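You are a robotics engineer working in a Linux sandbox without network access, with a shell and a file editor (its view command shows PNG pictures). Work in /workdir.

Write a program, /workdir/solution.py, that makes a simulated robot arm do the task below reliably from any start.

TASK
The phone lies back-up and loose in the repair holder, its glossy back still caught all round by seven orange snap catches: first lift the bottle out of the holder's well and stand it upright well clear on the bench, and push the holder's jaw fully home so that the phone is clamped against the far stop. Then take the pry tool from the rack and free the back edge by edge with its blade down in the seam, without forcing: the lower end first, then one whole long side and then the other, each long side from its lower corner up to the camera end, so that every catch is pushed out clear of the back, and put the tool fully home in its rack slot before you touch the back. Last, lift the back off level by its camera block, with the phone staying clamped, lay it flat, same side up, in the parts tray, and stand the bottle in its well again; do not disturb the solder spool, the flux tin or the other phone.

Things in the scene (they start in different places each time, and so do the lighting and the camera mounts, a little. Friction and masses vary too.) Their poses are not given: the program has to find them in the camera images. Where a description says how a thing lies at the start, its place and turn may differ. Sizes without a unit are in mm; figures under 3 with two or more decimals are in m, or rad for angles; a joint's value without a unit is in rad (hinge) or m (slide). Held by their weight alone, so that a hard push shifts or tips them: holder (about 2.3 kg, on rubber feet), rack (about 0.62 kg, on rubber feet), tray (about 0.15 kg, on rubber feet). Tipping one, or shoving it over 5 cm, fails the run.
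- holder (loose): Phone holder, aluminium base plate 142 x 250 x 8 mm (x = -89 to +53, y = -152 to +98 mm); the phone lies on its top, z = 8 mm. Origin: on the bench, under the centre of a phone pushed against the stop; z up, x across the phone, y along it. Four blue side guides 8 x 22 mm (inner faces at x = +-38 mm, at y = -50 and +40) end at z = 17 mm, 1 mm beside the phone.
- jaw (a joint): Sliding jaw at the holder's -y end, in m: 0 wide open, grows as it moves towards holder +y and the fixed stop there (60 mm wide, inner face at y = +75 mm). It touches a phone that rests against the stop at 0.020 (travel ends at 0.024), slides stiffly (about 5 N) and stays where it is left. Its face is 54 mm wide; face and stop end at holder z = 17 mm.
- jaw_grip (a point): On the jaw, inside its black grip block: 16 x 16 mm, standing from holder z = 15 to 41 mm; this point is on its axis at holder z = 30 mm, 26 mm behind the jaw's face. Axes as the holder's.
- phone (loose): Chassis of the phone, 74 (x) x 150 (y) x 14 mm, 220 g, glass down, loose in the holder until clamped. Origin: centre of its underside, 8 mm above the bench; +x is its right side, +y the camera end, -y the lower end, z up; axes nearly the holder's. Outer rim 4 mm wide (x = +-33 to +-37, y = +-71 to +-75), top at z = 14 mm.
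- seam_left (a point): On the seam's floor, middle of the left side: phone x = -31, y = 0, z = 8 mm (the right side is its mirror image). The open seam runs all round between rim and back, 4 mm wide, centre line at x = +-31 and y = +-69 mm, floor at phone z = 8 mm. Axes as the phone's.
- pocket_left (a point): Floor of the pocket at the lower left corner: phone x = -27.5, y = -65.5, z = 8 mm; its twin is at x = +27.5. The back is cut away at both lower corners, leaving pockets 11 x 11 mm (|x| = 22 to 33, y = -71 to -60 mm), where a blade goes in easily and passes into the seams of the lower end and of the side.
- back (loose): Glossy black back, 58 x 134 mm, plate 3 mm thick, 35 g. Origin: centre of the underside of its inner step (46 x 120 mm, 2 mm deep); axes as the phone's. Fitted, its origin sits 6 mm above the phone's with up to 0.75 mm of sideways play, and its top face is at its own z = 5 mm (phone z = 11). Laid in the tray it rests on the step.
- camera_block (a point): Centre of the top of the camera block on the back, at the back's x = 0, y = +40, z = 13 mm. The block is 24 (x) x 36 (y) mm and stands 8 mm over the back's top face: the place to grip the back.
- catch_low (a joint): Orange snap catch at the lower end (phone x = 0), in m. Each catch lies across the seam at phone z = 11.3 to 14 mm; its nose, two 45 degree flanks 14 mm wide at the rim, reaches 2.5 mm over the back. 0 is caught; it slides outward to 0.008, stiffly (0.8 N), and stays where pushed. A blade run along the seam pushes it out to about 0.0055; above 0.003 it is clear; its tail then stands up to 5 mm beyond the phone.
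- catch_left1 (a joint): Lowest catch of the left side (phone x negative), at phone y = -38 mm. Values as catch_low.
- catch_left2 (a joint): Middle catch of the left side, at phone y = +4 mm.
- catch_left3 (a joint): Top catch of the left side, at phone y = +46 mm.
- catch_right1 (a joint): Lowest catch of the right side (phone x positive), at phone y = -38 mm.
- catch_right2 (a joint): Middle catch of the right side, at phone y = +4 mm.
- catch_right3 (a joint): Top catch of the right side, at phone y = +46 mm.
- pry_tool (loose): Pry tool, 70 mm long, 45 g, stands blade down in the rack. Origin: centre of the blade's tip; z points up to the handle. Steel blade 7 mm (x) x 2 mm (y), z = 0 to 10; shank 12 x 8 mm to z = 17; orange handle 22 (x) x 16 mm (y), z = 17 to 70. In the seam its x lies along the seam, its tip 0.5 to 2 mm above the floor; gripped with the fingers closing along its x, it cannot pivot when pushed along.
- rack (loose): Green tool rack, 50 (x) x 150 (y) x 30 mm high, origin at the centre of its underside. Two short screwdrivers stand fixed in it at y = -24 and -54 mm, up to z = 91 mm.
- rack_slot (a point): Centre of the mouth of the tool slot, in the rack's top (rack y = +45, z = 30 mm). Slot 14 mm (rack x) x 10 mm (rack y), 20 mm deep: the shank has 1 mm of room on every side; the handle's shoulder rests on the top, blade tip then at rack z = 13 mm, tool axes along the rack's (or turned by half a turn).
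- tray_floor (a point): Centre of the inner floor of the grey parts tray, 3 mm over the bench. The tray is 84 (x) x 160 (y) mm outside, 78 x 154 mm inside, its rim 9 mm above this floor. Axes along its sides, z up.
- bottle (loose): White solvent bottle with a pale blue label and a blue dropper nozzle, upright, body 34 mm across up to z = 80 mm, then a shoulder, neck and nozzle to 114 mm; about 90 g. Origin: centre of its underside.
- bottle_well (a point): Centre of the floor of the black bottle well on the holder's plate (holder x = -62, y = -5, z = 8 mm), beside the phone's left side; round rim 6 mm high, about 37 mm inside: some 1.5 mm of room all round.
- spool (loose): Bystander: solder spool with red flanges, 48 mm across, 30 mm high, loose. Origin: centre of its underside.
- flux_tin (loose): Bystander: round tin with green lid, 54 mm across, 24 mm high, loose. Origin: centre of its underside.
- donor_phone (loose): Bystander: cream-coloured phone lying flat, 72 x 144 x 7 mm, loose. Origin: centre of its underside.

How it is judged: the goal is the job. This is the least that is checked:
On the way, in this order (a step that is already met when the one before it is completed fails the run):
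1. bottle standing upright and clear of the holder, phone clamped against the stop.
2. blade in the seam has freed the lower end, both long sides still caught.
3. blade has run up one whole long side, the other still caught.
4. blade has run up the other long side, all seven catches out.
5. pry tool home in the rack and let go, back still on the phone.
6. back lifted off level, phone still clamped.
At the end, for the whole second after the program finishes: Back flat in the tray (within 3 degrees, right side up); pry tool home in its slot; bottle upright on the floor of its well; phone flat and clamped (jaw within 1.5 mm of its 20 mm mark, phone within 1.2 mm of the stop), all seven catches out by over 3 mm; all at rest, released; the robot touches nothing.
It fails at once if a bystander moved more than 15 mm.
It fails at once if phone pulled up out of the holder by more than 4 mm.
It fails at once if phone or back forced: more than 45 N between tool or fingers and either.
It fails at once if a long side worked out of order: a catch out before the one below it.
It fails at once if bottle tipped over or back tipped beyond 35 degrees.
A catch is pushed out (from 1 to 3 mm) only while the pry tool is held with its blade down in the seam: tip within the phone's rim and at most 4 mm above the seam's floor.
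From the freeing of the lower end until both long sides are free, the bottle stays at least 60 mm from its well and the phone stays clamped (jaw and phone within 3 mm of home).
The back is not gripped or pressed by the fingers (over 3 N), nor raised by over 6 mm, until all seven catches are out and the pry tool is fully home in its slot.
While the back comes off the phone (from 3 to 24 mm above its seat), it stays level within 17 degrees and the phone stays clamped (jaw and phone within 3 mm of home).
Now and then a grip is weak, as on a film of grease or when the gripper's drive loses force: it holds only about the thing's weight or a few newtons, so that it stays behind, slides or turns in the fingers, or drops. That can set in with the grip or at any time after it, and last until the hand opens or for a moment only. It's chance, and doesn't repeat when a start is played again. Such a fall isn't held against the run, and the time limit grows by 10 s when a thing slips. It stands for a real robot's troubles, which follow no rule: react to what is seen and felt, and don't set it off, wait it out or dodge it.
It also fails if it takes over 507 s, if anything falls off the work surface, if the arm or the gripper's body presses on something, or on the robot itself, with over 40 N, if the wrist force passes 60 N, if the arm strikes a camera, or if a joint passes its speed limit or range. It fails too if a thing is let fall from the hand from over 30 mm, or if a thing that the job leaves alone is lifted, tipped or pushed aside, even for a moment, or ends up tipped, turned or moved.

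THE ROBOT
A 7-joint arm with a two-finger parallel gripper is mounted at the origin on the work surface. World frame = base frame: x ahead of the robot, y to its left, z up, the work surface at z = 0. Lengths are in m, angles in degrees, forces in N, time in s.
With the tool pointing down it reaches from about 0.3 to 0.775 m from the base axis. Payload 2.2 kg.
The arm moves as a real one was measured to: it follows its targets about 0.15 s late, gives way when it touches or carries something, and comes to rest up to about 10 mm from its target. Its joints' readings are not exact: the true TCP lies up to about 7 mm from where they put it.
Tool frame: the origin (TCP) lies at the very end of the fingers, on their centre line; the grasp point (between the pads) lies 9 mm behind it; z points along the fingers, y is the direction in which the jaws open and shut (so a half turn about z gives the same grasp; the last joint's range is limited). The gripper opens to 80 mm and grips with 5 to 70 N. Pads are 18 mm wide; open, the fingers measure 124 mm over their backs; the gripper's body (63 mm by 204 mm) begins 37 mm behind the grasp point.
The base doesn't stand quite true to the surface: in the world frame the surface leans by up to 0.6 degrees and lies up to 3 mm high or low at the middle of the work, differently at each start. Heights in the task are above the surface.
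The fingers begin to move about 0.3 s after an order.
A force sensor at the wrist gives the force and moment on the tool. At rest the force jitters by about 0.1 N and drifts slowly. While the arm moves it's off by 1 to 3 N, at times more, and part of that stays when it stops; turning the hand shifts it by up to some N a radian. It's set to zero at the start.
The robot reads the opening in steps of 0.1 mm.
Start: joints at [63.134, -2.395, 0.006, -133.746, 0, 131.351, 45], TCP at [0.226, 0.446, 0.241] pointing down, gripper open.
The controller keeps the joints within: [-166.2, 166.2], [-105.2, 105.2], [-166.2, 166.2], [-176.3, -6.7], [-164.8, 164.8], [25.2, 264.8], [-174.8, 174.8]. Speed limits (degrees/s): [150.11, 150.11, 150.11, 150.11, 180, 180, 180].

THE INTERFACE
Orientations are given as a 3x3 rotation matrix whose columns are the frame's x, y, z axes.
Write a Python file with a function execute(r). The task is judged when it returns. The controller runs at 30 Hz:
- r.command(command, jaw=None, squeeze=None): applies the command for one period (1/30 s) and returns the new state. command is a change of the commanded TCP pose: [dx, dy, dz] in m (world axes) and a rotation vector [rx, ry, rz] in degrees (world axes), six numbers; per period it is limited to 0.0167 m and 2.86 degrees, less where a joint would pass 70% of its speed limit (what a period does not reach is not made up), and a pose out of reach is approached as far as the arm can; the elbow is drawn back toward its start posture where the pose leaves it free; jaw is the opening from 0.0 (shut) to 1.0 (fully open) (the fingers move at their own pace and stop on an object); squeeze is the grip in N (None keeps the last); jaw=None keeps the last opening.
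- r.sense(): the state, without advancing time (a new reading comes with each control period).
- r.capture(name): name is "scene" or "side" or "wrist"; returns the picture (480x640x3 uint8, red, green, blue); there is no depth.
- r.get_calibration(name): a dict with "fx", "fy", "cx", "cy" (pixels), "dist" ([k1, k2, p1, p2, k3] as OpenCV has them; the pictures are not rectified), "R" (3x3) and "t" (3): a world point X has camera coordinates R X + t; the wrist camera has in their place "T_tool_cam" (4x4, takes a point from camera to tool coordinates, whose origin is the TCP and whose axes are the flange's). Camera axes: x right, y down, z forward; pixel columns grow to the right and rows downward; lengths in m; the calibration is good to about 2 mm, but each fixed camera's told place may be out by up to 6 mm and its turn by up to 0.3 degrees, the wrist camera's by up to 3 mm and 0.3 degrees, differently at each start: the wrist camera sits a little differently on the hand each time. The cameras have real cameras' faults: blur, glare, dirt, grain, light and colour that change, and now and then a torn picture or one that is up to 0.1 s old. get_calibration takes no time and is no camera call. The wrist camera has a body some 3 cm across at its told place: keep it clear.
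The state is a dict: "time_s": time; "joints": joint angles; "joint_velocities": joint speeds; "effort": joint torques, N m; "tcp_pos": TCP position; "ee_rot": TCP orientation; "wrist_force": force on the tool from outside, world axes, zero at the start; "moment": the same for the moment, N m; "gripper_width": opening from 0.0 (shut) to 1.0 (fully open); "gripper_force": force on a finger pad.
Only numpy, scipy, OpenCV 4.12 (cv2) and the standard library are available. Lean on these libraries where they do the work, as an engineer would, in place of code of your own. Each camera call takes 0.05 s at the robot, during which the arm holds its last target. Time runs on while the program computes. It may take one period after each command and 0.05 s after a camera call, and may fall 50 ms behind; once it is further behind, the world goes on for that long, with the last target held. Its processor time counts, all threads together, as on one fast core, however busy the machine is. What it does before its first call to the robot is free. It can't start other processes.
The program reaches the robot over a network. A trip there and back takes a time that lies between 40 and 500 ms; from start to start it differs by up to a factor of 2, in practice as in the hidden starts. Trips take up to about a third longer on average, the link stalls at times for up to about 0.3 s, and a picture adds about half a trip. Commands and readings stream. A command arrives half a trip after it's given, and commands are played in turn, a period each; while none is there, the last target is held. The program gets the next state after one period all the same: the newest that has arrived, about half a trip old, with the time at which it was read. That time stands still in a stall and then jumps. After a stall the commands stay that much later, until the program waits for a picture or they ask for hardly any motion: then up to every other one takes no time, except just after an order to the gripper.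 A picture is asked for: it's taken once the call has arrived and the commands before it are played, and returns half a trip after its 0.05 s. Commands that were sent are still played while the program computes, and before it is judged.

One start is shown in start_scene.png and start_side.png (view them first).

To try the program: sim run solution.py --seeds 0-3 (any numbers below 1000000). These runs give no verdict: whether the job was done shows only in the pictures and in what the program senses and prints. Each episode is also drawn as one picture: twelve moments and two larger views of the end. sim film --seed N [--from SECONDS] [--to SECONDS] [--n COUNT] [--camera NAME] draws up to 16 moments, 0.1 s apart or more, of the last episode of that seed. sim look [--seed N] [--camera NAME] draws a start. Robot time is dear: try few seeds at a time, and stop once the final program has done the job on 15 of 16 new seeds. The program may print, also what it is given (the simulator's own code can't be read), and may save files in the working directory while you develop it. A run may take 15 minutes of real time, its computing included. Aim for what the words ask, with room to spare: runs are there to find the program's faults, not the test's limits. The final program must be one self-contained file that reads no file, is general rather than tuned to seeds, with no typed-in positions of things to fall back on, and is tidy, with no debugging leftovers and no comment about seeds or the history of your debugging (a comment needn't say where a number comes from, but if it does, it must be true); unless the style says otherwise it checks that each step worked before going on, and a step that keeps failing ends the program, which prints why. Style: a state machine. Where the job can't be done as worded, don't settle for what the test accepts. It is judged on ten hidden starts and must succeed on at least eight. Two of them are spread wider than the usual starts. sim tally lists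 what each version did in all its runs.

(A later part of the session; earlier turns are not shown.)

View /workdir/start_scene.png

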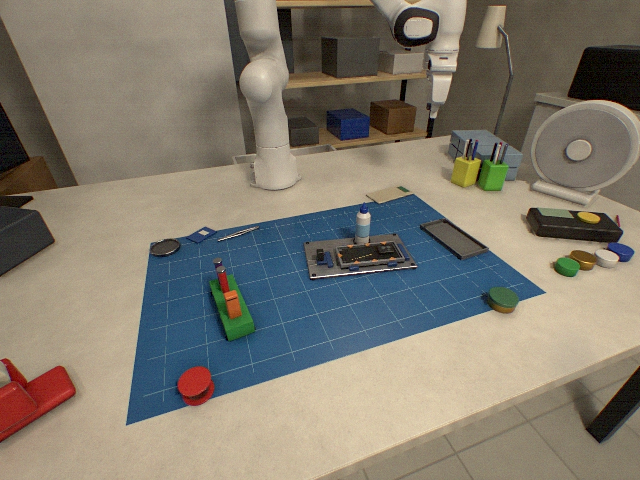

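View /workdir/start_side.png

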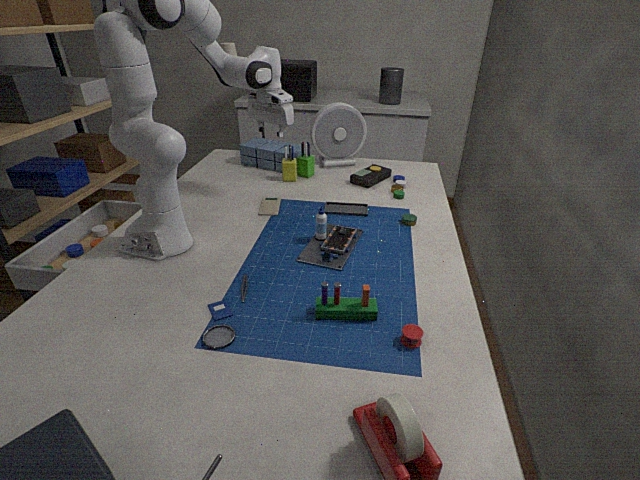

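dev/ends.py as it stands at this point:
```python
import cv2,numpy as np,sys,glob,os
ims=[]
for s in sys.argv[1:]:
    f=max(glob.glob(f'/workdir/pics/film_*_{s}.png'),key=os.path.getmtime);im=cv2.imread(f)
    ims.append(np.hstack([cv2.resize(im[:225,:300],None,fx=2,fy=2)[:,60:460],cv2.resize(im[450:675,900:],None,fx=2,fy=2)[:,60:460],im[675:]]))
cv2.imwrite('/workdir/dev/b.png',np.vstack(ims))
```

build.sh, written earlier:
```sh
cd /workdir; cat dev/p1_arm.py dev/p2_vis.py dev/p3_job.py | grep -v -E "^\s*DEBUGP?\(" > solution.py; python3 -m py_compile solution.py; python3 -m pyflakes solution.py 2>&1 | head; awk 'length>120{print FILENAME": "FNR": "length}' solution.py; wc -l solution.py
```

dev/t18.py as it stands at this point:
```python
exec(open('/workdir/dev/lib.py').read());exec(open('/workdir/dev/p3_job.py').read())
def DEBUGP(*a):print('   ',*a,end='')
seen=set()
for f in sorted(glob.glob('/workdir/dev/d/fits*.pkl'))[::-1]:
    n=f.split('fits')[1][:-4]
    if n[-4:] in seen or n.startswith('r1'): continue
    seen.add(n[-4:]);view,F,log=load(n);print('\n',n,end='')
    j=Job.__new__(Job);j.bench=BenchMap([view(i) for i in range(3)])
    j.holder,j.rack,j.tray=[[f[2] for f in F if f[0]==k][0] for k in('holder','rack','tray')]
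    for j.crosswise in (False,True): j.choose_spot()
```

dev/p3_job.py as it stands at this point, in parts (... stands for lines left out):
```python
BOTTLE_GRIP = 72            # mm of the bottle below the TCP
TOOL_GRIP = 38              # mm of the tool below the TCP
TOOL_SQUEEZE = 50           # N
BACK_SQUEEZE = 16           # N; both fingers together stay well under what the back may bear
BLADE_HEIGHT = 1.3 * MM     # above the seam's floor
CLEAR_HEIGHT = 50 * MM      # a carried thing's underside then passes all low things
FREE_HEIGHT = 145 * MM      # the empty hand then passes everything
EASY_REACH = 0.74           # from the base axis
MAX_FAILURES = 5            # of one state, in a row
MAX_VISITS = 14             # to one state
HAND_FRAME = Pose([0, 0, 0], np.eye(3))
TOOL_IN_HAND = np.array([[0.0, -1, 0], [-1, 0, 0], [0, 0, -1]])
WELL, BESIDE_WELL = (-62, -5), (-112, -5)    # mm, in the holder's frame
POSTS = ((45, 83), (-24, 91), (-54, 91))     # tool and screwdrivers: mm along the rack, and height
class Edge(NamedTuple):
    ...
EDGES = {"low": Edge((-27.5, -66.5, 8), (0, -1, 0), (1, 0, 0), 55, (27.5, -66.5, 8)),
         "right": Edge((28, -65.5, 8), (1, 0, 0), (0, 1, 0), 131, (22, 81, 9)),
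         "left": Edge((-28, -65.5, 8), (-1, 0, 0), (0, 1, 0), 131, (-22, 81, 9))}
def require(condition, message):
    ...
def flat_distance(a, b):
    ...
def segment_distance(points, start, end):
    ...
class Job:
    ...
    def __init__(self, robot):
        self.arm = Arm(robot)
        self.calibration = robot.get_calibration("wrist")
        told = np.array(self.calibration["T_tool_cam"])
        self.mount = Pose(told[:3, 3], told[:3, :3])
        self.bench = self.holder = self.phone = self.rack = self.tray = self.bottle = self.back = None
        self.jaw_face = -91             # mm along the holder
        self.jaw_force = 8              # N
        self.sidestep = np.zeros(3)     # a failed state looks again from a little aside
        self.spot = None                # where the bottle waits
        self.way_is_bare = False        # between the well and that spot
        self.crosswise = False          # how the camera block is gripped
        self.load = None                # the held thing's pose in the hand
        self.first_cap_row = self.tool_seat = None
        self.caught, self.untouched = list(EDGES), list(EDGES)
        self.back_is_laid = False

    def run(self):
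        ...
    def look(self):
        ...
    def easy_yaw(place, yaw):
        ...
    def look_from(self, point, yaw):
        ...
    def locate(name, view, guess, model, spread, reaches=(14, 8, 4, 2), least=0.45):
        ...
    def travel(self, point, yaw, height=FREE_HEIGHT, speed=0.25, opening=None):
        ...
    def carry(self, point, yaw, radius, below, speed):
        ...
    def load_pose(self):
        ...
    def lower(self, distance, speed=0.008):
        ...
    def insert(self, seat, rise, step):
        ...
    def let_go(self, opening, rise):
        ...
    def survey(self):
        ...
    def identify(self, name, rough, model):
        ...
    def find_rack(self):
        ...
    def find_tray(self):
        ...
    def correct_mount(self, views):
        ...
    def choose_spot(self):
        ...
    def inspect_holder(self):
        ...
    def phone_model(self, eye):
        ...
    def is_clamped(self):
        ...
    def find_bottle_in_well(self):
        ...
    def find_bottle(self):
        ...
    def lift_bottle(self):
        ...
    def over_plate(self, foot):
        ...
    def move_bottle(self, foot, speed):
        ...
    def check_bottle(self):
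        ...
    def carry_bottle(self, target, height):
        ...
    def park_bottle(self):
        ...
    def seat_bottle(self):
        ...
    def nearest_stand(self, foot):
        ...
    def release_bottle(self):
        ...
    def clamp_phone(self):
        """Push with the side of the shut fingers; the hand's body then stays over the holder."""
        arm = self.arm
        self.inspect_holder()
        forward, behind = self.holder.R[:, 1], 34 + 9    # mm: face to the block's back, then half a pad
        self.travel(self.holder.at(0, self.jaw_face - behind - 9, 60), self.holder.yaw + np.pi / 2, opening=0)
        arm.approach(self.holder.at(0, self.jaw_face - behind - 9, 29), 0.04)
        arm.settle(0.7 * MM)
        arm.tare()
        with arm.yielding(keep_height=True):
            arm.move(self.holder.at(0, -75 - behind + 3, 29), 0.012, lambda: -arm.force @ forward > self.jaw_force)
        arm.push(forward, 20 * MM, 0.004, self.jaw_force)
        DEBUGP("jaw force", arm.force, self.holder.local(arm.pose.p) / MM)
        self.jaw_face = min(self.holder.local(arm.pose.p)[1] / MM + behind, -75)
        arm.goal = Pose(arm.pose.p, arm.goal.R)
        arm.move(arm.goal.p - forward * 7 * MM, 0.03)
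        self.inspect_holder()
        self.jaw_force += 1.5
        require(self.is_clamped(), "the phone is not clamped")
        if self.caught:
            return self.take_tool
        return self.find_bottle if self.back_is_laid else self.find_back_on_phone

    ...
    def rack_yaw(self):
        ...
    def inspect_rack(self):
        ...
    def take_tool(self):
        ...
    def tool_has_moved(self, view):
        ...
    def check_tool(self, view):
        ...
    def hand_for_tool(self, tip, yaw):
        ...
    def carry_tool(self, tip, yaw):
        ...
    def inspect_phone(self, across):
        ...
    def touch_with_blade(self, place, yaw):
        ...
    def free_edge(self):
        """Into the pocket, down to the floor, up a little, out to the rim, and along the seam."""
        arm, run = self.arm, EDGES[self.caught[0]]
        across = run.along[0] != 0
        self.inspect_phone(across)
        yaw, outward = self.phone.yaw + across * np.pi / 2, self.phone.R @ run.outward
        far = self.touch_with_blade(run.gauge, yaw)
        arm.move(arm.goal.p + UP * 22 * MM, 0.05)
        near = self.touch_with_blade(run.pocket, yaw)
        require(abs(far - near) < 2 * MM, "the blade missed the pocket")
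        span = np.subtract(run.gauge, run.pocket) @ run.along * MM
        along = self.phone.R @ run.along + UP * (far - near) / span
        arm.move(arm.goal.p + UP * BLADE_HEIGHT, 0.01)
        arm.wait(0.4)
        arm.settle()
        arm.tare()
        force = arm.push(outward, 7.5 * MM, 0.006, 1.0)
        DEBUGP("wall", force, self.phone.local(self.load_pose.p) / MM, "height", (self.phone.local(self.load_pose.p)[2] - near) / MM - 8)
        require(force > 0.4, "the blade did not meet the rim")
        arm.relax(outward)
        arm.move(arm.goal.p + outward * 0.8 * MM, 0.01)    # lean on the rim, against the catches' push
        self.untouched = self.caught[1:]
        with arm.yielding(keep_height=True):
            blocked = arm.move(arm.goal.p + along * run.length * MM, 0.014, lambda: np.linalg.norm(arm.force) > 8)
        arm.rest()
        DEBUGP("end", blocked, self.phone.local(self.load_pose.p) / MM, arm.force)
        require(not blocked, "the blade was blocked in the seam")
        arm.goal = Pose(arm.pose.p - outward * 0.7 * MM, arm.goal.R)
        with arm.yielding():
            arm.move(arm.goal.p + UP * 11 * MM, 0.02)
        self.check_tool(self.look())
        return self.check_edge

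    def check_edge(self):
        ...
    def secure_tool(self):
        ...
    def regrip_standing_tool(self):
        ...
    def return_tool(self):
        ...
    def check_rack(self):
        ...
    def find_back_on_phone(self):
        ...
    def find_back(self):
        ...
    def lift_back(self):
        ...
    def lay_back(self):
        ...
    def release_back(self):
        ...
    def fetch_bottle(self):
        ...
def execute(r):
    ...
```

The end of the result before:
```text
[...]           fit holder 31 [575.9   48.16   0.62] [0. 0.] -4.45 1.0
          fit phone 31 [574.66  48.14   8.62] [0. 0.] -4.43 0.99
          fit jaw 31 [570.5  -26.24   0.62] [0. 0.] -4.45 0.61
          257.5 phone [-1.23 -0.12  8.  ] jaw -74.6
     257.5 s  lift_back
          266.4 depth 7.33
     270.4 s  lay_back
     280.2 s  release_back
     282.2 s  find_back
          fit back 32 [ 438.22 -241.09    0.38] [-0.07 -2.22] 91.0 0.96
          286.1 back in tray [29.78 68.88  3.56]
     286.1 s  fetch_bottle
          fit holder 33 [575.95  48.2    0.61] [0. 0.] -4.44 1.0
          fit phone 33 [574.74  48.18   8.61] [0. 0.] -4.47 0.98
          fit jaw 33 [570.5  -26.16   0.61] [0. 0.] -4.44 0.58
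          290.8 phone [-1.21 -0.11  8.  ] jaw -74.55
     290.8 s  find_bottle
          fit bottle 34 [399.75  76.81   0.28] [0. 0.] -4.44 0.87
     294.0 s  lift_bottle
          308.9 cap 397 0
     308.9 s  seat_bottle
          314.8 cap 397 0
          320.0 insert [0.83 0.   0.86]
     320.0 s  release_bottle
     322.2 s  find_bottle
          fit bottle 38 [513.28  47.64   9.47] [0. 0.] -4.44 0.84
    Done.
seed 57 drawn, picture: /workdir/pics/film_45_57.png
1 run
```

```bash
cd /workdir; python3 - <<'E'
def sub(s,a,b,n=1):
    assert s.count(a)==n,(a,s.count(a));return s.replace(a,b)
s=open('dev/p3_job.py').read()
a=s.index("        with arm.yielding(keep_height=True):\n            arm.move(self.holder.at(0, -75");b=s.index("        require(self.is_clamped()")
s=s[:a]+'''        home = self.holder.at(0, -75 - behind, 29)

        def is_home():    # by force, or by distance should the holder slide first; each retry goes further
            return (-arm.force @ forward > 8 + 1.5 * self.jaw_pushes
                    or (arm.pose.p - home) @ forward > (0.4 + 2 * self.jaw_pushes) * MM)

        with arm.yielding(keep_height=True):
            arm.move(home + forward * 3 * MM, 0.012, is_home)
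            arm.move(home + forward * 23 * MM, 0.003, is_home)
        arm.rest()
        DEBUGP("jaw force", arm.force, self.holder.local(arm.pose.p) / MM)
        beyond = (arm.pose.p - home) @ forward / MM
        self.holder, self.jaw_face = self.holder.shifted(0, max(beyond, 0), 0), -75 + min(beyond, 0)
        self.jaw_pushes += 1
        arm.goal = Pose(arm.pose.p, arm.goal.R)
        arm.move(arm.goal.p - forward * 7 * MM, 0.03)
        self.inspect_holder()
'''+s[b:]
s=sub(s,"        self.jaw_force = 8              # N\n","        self.jaw_pushes = 0\n")
s=sub(s,"< 122)","< 120)")
open('dev/p3_job.py','w').write(s)
E
(cat dev/p1_arm.py dev/p2_vis.py dev/p3_job.py | sed 's/- 40) < 120/- 40) < 130/'; echo "_NAME='r5'"; cat dev/rec.py dev/dbg.py) > dev/run.py
(cat dev/p1_arm.py dev/p2_vis.py dev/p3_job.py; echo "_NAME='s3'"; cat dev/rec.py dev/dbg.py; cat <<'E'
def _stop(self):
    return None
Job.take_tool=_stop
E
) > dev/run_s.py
sim run dev/run.py --seeds 57 > dev/r5.txt 2>&1 & sim run dev/run_s.py --seeds 55,21 > dev/s3.txt 2>&1; wait; grep -E "seed|peaks|jaw|holder|failed|back|depth|Done|Giv|spot|Error" dev/r5.txt dev/s3.txt -h
```

```text
seed 57: ran (340.17 s, 4.34 s of it while the program computed)
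  peaks (forces smoothed over 0.04 s; joint_speed as a share of its limit): {'wrist_N': 9.39, 'joint_speed': 0.44}
          fit holder 1 [575.21  44.8    0.  ] [0. 0.] -4.65 0.98
          22.7 spot [0.4  0.08 0.  ] [-177.17   16.91    0.  ] 0.07 True
          fit holder 5 [575.9   44.93   0.59] [0. 0.] -4.63 0.94
          fit jaw 5 [568.9  -48.42   0.59] [0. 0.] -4.63 0.61
          27.9 phone [-0.5  -5.24  8.  ] jaw -93.6
          fit holder 9 [575.91  45.3    0.63] [0. 0.] -4.58 1.0
          fit jaw 9 [568.78 -48.11   0.63] [0. 0.] -4.58 0.61
          59.3 phone [-0.52 -5.29  8.  ] jaw -93.69
          73.6 jaw force [-0.3  -7.79 -0.88] [   0.13 -116.32   28.86]
          fit holder 10 [575.99  46.94   0.59] [0. 0.] -4.56 0.98
          fit jaw 10 [570.29 -27.35   0.59] [0. 0.] -4.56 0.58
          79.0 phone [-0.42 -0.1   8.  ] jaw -74.5
     239.7 s  find_back_on_phone
          fit holder 30 [575.88  46.94   0.65] [0. 0.] -4.48 0.99
          fit jaw 30 [570.44 -27.42   0.65] [0. 0.] -4.48 0.58
          245.2 phone [-1.22 -0.11  8.  ] jaw -74.56
     245.2 s  lift_back
          255.0 depth 4.32
     257.0 s  lift_back failed: the grip went weak
     257.0 s  release_back
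     260.1 s  find_back
          fit back 32 [574.43  47.13  12.38] [-2.28  0.12] -4.25 0.97
          266.7 back in tray [356.27 174.12  15.6 ]
     266.7 s  lift_back
          276.0 depth 8.24
     280.1 s  lay_back
     289.8 s  release_back
     291.9 s  find_back
          fit back 33 [ 433.83 -240.69    1.38] [1.95 0.08] -89.5 0.98
          296.8 back in tray [29.44 69.76  2.97]
          fit holder 35 [575.9   47.06   0.53] [0. 0.] -4.52 1.0
          fit jaw 35 [570.18 -27.35   0.53] [0. 0.] -4.52 0.58
          303.1 phone [-1.23 -0.1   8.  ] jaw -74.63
    Done.
seed 57 drawn, picture: /workdir/pics/film_47_57.png
seed 55: ran (113.03 s, 3.3 s of it while the program computed)
  peaks (forces smoothed over 0.04 s; joint_speed as a share of its limit): {'wrist_N': 9.18, 'joint_speed': 0.37}
          fit holder 1 [496.96 -37.97   0.  ] [0. 0.] -7.84 0.92
          21.7 spot [ 0.34 -0.02  0.  ] [-153.44   -7.02    0.  ] 0.04 True
          fit holder 5 [497.88 -37.42   1.75] [0. 0.] -7.73 0.93
          fit jaw 5 [ 486.6  -125.46    1.75] [0. 0.] -7.73 0.58
          27.1 phone [-0.24 -1.76  8.  ] jaw -88.75
      38.1 s  lift_bottle failed: the grip went weak
      57.2 s  lift_bottle failed: the grip went weak
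          fit holder 13 [497.95 -37.25   1.86] [0. 0.] -7.68 0.97
          fit jaw 13 [ 486.79 -125.33    1.86] [0. 0.] -7.68 0.67
          93.9 phone [-0.24 -1.8   8.  ] jaw -88.78
          106.1 jaw force [-1.13 -6.8  -0.02] [  -0.08 -117.1    29.17]
          fit holder 14 [497.92 -37.27   1.87] [0. 0.] -7.76 0.96
          fit jaw 14 [ 488.66 -110.37    1.87] [0. 0.] -7.76 0.7
          111.4 phone [-0.01  0.45  8.  ] jaw -73.68
    Done.
seed 21: ran (82.07 s, 2.92 s of it while the program computed)
  peaks (forces smoothed over 0.04 s; joint_speed as a share of its limit): {'wrist_N': 6.0, 'joint_speed': 0.36}
          fit holder 1 [660.9   73.75   0.  ] [0. 0.] -11.67 1.0
          23.1 spot [ 0.47 -0.02  0.  ] [-167.58 -132.4     0.  ] 0.14 True
          fit holder 6 [660.94  74.24   0.22] [0. 0.] -11.77 0.91
          fit jaw 6 [642.26 -15.82   0.22] [0. 0.] -11.77 0.61
          27.7 phone [-0.09 -0.26  8.  ] jaw -91.98
          fit holder 10 [660.99  73.99   0.55] [0. 0.] -11.88 0.95
          fit jaw 10 [642.4  -15.88   0.55] [0. 0.] -11.88 0.61
          60.4 phone [-0.06 -0.14  8.  ] jaw -91.77
          73.4 jaw force [-1.27 -5.58  0.11] [  -0.21 -116.31   29.05]
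          fit holder 12 [660.9   74.06   0.46] [0. 0.] -11.85 0.96
          fit jaw 12 [645.88   1.71   0.46] [0. 0.] -11.85 0.61
          80.4 phone [-0.19  0.61  8.  ] jaw -73.89
    Done.
seed 21 drawn, picture: /workdir/pics/film_48_21.png
seed 55 drawn, picture: /workdir/pics/film_48_55.png
```

```bash
cd /workdir; sed -i 's/(0.4 + 2 \* self.jaw_pushes) \* MM/(2.2 + 2 * self.jaw_pushes) * MM/' dev/p3_job.py; bash dev/build.sh; md5sum solution.py; python3 - <<'E'
import ast,re
s=open('/workdir/solution.py').read();t=ast.parse(s)
names=[n.name for n in ast.walk(t) if isinstance(n,(ast.FunctionDef,ast.ClassDef))]+[x.id for n in ast.walk(t) if isinstance(n,ast.Assign) for g in n.targets for x in ast.walk(g) if isinstance(x,ast.Name)]+[a.name for n in ast.walk(t) if isinstance(n,(ast.Import,ast.ImportFrom)) for a in n.names]
print('unused:',[n for n in set(names) if len(re.findall(r'\b'+re.escape(n)+r'\b',s))<2]);print(re.findall(r'(?i).*(?:debug|seed|probe).*',s))
E
sed -n '/# ---- the jaw/,$p' solution.py
```

```text
1380 solution.py
24670287d98f9655bcb1a5207a16d253  solution.py
unused: ['__matmul__', 'numpy', 'execute']
[]
    # ---- the jaw

    def clamp_phone(self):
        """Push with the side of the shut fingers; the hand's body then stays over the holder."""
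        arm = self.arm
        self.inspect_holder()
        forward, behind = self.holder.R[:, 1], 34 + 9    # mm: face to the block's back, then half a pad
        self.travel(self.holder.at(0, self.jaw_face - behind - 9, 60), self.holder.yaw + np.pi / 2, opening=0)
        arm.approach(self.holder.at(0, self.jaw_face - behind - 9, 29), 0.04)
        arm.settle(0.7 * MM)
        arm.tare()
        home = self.holder.at(0, -75 - behind, 29)

        def is_home():    # by force, or by distance should the holder slide first; each retry goes further
            return (-arm.force @ forward > 8 + 1.5 * self.jaw_pushes
                    or (arm.pose.p - home) @ forward > (2.2 + 2 * self.jaw_pushes) * MM)

        with arm.yielding(keep_height=True):
            arm.move(home + forward * 3 * MM, 0.012, is_home)
            arm.move(home + forward * 23 * MM, 0.003, is_home)
        arm.rest()
        beyond = (arm.pose.p - home) @ forward / MM
        self.holder, self.jaw_face = self.holder.shifted(0, max(beyond, 0), 0), -75 + min(beyond, 0)
        self.jaw_pushes += 1
        arm.goal = Pose(arm.pose.p, arm.goal.R)
        arm.move(arm.goal.p - forward * 7 * MM, 0.03)
        self.inspect_holder()
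        require(self.is_clamped(), "the phone is not clamped")
        if self.caught:
            return self.take_tool
        return self.find_bottle if self.back_is_laid else self.find_back_on_phone

    # ---- the pry tool

    @property
    def rack_yaw(self):
        return self.easy_yaw(self.rack.p, self.rack.yaw + np.pi / 2)

    def inspect_rack(self):
        """From above with an empty hand: the rack, and the tool standing in it."""
        view = self.look_from(self.rack.at(0, 25, 165) - hand_down(self.rack_yaw)[:, 0] * 10 * MM, self.rack_yaw)
        self.rack = self.locate("rack", view, self.rack, rack_outline, (3, 3, 3, 0, 0, 2), least=0.6)
        tool = self.locate("pry tool", view, self.rack.shifted(0, 45, 13), handle_top_outline,
                           (2, 2, 0, 0, 0, 3), least=0.55)
        return tool

    def take_tool(self):
        arm, tool = self.arm, self.inspect_rack()
        self.travel(tool.at(0, 0, 82), self.rack_yaw, opening=44 * MM)
        arm.settle(0.8 * MM)
        arm.approach(tool.at(0, 0, TOOL_GRIP), 0.03)
        arm.settle(0.5 * MM)
        arm.grip(22 * MM, TOOL_SQUEEZE)
        view = self.look()
        self.load = Pose(view.hand.local(tool.p) * [1, 0, 1], TOOL_IN_HAND)
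        self.tool_seat = ToolSeat(view, self.load)
        with arm.yielding():
            arm.move(arm.goal.p + UP * 9 * MM, 0.02)
        self.check_tool(self.look())
        arm.move(arm.goal.p + UP * 16 * MM, 0.03)
        return self.free_edge if self.caught else self.return_tool

    def tool_has_moved(self, view):
        tool, slide, pivot = self.tool_seat.measure(view)
        moved = abs(slide) > 1.8 * MM or abs(pivot) > np.radians(3)
        self.load = tool if moved else self.tool_seat.tool
        return moved

    def check_tool(self, view):
        if self.tool_has_moved(view):
            raise Slipped("the tool moved in the fingers")

    def hand_for_tool(self, tip, yaw):
        return Pose(tip, hand_down(yaw) @ TOOL_IN_HAND) @ self.load.inverse()

    def carry_tool(self, tip, yaw):
        self.carry(tip - hand_down(yaw) @ self.load.p, yaw, 40 * MM, self.load.p[2], 0.18)

    def inspect_phone(self, across):
        """With the tool in hand, along or across the phone: the phone's pose and the tool's seat."""
        self.carry_tool(self.phone.at(*((0, -75) if across else (-28, -12)), 54), self.phone.yaw + across * np.pi / 2)
        view = self.look()
        self.check_tool(view)
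        self.phone = self.locate("phone", view, self.phone, self.phone_model, (1, 1, 0, 0, 0, 0.2), (7, 4, 2), 0.35)
        return view

    def touch_with_blade(self, place, yaw):
        """Lower the blade onto a place in the phone's frame; returns how much higher it is than expected."""
        arm, point = self.arm, self.phone.at(*place)
        arm.move(self.hand_for_tool(point + UP * 22 * MM, yaw), 0.1)
        arm.approach(self.hand_for_tool(point + UP * 10 * MM, yaw), 0.03)
        arm.settle()
        require(self.lower(14 * MM, 0.007), "the blade found no surface")
        excess = self.load_pose.p[2] - point[2]
        require(abs(excess) < 2.5 * MM, "the blade stopped at the wrong height")
        return excess

    def free_edge(self):
        """Into the pocket, down to the floor, up a little, out to the rim, and along the seam."""
        arm, run = self.arm, EDGES[self.caught[0]]
        across = run.along[0] != 0
        self.inspect_phone(across)
        yaw, outward = self.phone.yaw + across * np.pi / 2, self.phone.R @ run.outward
        far = self.touch_with_blade(run.gauge, yaw)
        arm.move(arm.goal.p + UP * 22 * MM, 0.05)
        near = self.touch_with_blade(run.pocket, yaw)
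        require(abs(far - near) < 2 * MM, "the blade missed the pocket")
        span = np.subtract(run.gauge, run.pocket) @ run.along * MM
        along = self.phone.R @ run.along + UP * (far - near) / span
        arm.move(arm.goal.p + UP * BLADE_HEIGHT, 0.01)
        arm.wait(0.4)
        arm.settle()
        arm.tare()
        force = arm.push(outward, 7.5 * MM, 0.006, 1.0)
        require(force > 0.4, "the blade did not meet the rim")
        arm.relax(outward)
        arm.move(arm.goal.p + outward * 0.8 * MM, 0.01)    # lean on the rim, against the catches' push
        self.untouched = self.caught[1:]
        with arm.yielding(keep_height=True):
            blocked = arm.move(arm.goal.p + along * run.length * MM, 0.014, lambda: np.linalg.norm(arm.force) > 8)
        arm.rest()
        require(not blocked, "the blade was blocked in the seam")
        arm.goal = Pose(arm.pose.p - outward * 0.7 * MM, arm.goal.R)
        with arm.yielding():
            arm.move(arm.goal.p + UP * 11 * MM, 0.02)
        self.check_tool(self.look())
        return self.check_edge

    def check_edge(self):
        view = self.inspect_phone(False)
        travels = [catch_travel(view, self.phone, base) for base in CATCHES[self.caught[0]]]
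        print(f"{'':10}{self.caught[0]} catches stand out by {np.round(travels, 1)} mm")
        require(min(travels) > 3.4, f"a catch of the {self.caught[0]} edge is not clear")
        self.caught.pop(0)
        return self.free_edge if self.caught else self.return_tool

    def secure_tool(self):
        """After trouble with the tool in hand: get it out of the seam, and seat it afresh if it slipped."""
        arm = self.arm
        arm.goal = Pose(arm.pose.p, arm.goal.R)
        if self.tool_seat is None or (flat_distance(self.load_pose.p, self.rack.at(0, 45, 0)) < 8 * MM
                                      and self.rack.local(self.load_pose.p)[2] < 26 * MM):
            arm.grip_width = None
            if self.tool_seat is not None:
                self.lower(self.rack.local(self.load_pose.p)[2] - 11 * MM)
            self.let_go(44 * MM, 10 * MM)
            return self.take_tool
        require(arm.opening > 15 * MM, "the tool has fallen")
        moved = self.tool_has_moved(self.look())
        if self.holder.local(self.load_pose.p)[2] < 26 * MM:
            if moved or not arm.least_grip:
                self.regrip_standing_tool()
            with arm.yielding():
                arm.move(arm.goal.p + UP * 14 * MM, 0.015)
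            moved = self.tool_has_moved(self.look()) or moved
        sound = arm.least_grip and arm.grip_width and not moved
        return self.free_edge if sound and self.caught else self.return_tool

    def regrip_standing_tool(self):
        """With the blade on the seam's floor, open so briefly that the tool has no time to tip."""
        arm = self.arm
        slide = self.load.p[2] - self.tool_seat.tool.p[2]
        self.lower(max(self.holder.local(self.load_pose.p)[2] - 16 * MM, 0) + max(slide, 0) + 1 * MM)
        arm.open(28 * MM)
        arm.wait(2 * DT)
        arm.grip(22 * MM, TOOL_SQUEEZE)
        self.tool_has_moved(self.look())

    def return_tool(self):
        arm = self.arm
        self.carry_tool(self.rack.at(0, 45, 52), self.rack_yaw)
        view = self.look()
        self.tool_has_moved(view)
        self.rack = self.locate("rack", view, self.rack, rack_outline, (0.5, 0.5, 0, 0, 0, 0), (6, 3, 2), 0.25)
        arm.approach(self.hand_for_tool(self.rack.at(0, 45, 35), self.rack_yaw), 0.03)
        arm.settle(1 * MM)
        self.insert(self.hand_for_tool(self.rack.at(0, 45, 13), self.rack_yaw), 10 * MM, 1.3 * MM)
        self.tool_has_moved(self.look())
        require(self.rack.local(self.load_pose.p)[2] < 16 * MM, "the tool slid up instead of going home")
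        self.let_go(44 * MM, 45 * MM)
        return self.take_tool if self.caught else self.check_rack

    def check_rack(self):
        home = flat_distance(self.inspect_rack().p, self.rack.at(0, 45, 0)) < 2.2 * MM
        return self.find_back_on_phone if home else self.take_tool

    # ---- the back

    def find_back_on_phone(self):
        self.inspect_holder()
        self.back = self.phone.shifted(0, 0, 6)
        return self.lift_back if self.is_clamped() else self.clamp_phone

    def find_back(self):
        """Look where the back was last let go or lost, and further round if it is not there."""
        last = self.back
        yaw = self.easy_yaw(last.p, last.yaw)
        view = self.look_from(np.r_[last.at(0, -5, 0)[:2], 0.16] - hand_down(yaw)[:, 0] * 10 * MM, yaw)
        for shift, turn in ((12, 12), (48, 36)):
            shifts = range(-shift, shift + 1, 6)
            guesses = [Pose.flat(*last.at(dx, dy, 0)[:2], self.holder.p[2] + 9 * MM, last.yaw + np.radians(angle))
                       for dx in shifts for dy in shifts for angle in range(-turn, turn + 1, 6)]
            back, share = search(view, guesses, back_outline, (4, 4, 6, 1, 1, 4))
            if share > 0.75:
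                break
        require(share > 0.6, "cannot find the back")
        self.back = back
        corners = self.tray.local(back.apply(box_corners((-29, 29), (-67, 67), (0,)))) / MM
        self.back_is_laid = bool(np.all(np.abs(corners[:, :2]) < (39, 77)))    # so it leans on nothing
        return self.fetch_bottle if self.back_is_laid else self.lift_back

    def lift_back(self):
        """Given room, the fingers close along the back, so that its weight cannot turn it between them."""
        arm, back = self.arm, self.back
        upright = back if back.R[2, 2] < np.cos(np.radians(5)) else Pose.flat(*back.p, back.yaw)
        turn, width = (np.pi / 2, 24 * MM) if self.crosswise else (0, 36 * MM)
        turn = self.easy_yaw(back.p, back.yaw + turn) - back.yaw
        self.travel(back.at(0, 40, 40), back.yaw + turn, opening=width + 10 * MM)
        arm.approach(Pose(back.at(0, 40, 17), upright.R @ hand_down(turn)), 0.04)
        arm.settle(0.5 * MM)
        require(self.lower(17 * MM, 0.006), "the fingers met nothing beside the camera block")
        depth = back.local(arm.pose.p)[2]
        require(depth < 11 * MM, "the fingers landed on the camera block")
        arm.move(arm.goal.p + UP * 0.4 * MM, 0.01)
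        arm.wait(0.5)
        self.load = arm.pose.inverse() @ back
        self.load.p[1] -= self.load.at(0, 40, 0)[1]    # the fingers centre the block
        arm.grip(width, BACK_SQUEEZE)
        with arm.yielding():
            arm.move(arm.goal.p + UP * 26 * MM, 0.02)
        arm.wait(0.6)
        return self.lay_back

    def lay_back(self):
        arm = self.arm
        hand = self.load.inverse()
        yaw = self.easy_yaw(self.tray.p, self.tray.yaw + hand.yaw)
        target = Pose.flat(*self.tray.at(0, 0, 3), yaw - hand.yaw).shifted(0, -2, 0) @ hand
        self.carry(target.p + UP * 20 * MM, yaw, 112 * MM, self.load.p[2], 0.14)
        arm.approach(Pose(target.p + UP * 7 * MM, target.R), 0.025)
        arm.wait(0.8)
        require(self.lower(14 * MM), "the back did not meet the tray")
        return self.release_back

    def release_back(self):
        """Let go of the back; if it still hangs in a weak grip, first bring it to the phone or the tray."""
        arm = self.arm
        if self.load is not None:
            back = self.load_pose
            if arm.grip_width and back.p[2] > self.tray.p[2] + 6 * MM:
                if flat_distance(back.p, self.back.p) > 3 * MM:
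                    return self.lay_back
                arm.grip_width = None
                self.lower(back.p[2] - self.back.p[2] + 2 * MM, 0.012)
            self.back = self.load_pose
        self.let_go((32 if self.crosswise else 44) * MM, 30 * MM)
        return self.find_back

    def fetch_bottle(self):
        self.inspect_holder()
        return self.find_bottle if self.is_clamped() else self.clamp_phone


def execute(r):
    Job(r).run()
```

```bash
cd /workdir; python3 - <<'E'
s=open('dev/p3_job.py').read()
a='''        tool = self.locate("pry tool", view, self.rack.shifted(0, 45, 13), handle_top_outline,
                           (2, 2, 0, 0, 0, 3), least=0.55)
        DEBUGP("tool in rack", self.rack.local(tool.p) / MM)
        return tool
'''
assert a in s
s=s.replace(a,'''        return self.locate("pry tool", view, self.rack.shifted(0, 45, 13), handle_top_outline,
                           (2, 2, 0, 0, 0, 3), least=0.55)
''')
open('dev/p3_job.py','w').write(s)
E
bash dev/build.sh; md5sum solution.py; sim run solution.py --seeds 100-103 > dev/g1.txt 2>&1; grep -v -E "s  [a-z_]+$|printed|drawn" dev/g1.txt; python3 dev/ends.py 100 101 102 103
```

View /workdir/dev/b.png

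```text
1379 solution.py
82b8fc6ead723ed72a1ed7892fa7fde8  solution.py
seed 100: ran (285.5 s, 3.35 s of it while the program computed)
  peaks (forces smoothed over 0.04 s; joint_speed as a share of its limit): {'wrist_N': 9.11, 'joint_speed': 0.36}
              low catches stand out by [5.8] mm
              right catches stand out by [5.5 5.5 5.5] mm
              left catches stand out by [5.8 5.2 4.5] mm
    Done.
seed 101: ran (345.65 s, 3.46 s of it while the program computed)
  peaks (forces smoothed over 0.04 s; joint_speed as a share of its limit): {'wrist_N': 9.05, 'joint_speed': 0.43}
      93.7 s  take_tool failed: the grip went weak
              low catches stand out by [6.2] mm
              right catches stand out by [6.  5.5 5.5] mm
              left catches stand out by [5.8 5.8 4.8] mm
     269.0 s  lift_back failed: the grip went weak
    Done.
seed 102: ran (320.21 s, 3.49 s of it while the program computed)
  peaks (forces smoothed over 0.04 s; joint_speed as a share of its limit): {'wrist_N': 9.86, 'joint_speed': 0.36}
              low catches stand out by [5.8] mm
              right catches stand out by [5.5 5.  5. ] mm
              left catches stand out by [6.2 6.2 6.2] mm
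     283.8 s  lift_bottle failed: the grip went weak
    Done.
seed 103: ran (309.15 s, 3.42 s of it while the program computed)
  peaks (forces smoothed over 0.04 s; joint_speed as a share of its limit): {'wrist_N': 8.99, 'joint_speed': 0.37}
              low catches stand out by [6.] mm
              right catches stand out by [5.8 5.8 5.8] mm
              left catches stand out by [5.8 5.2 4.5] mm
    Done.
4 run
```

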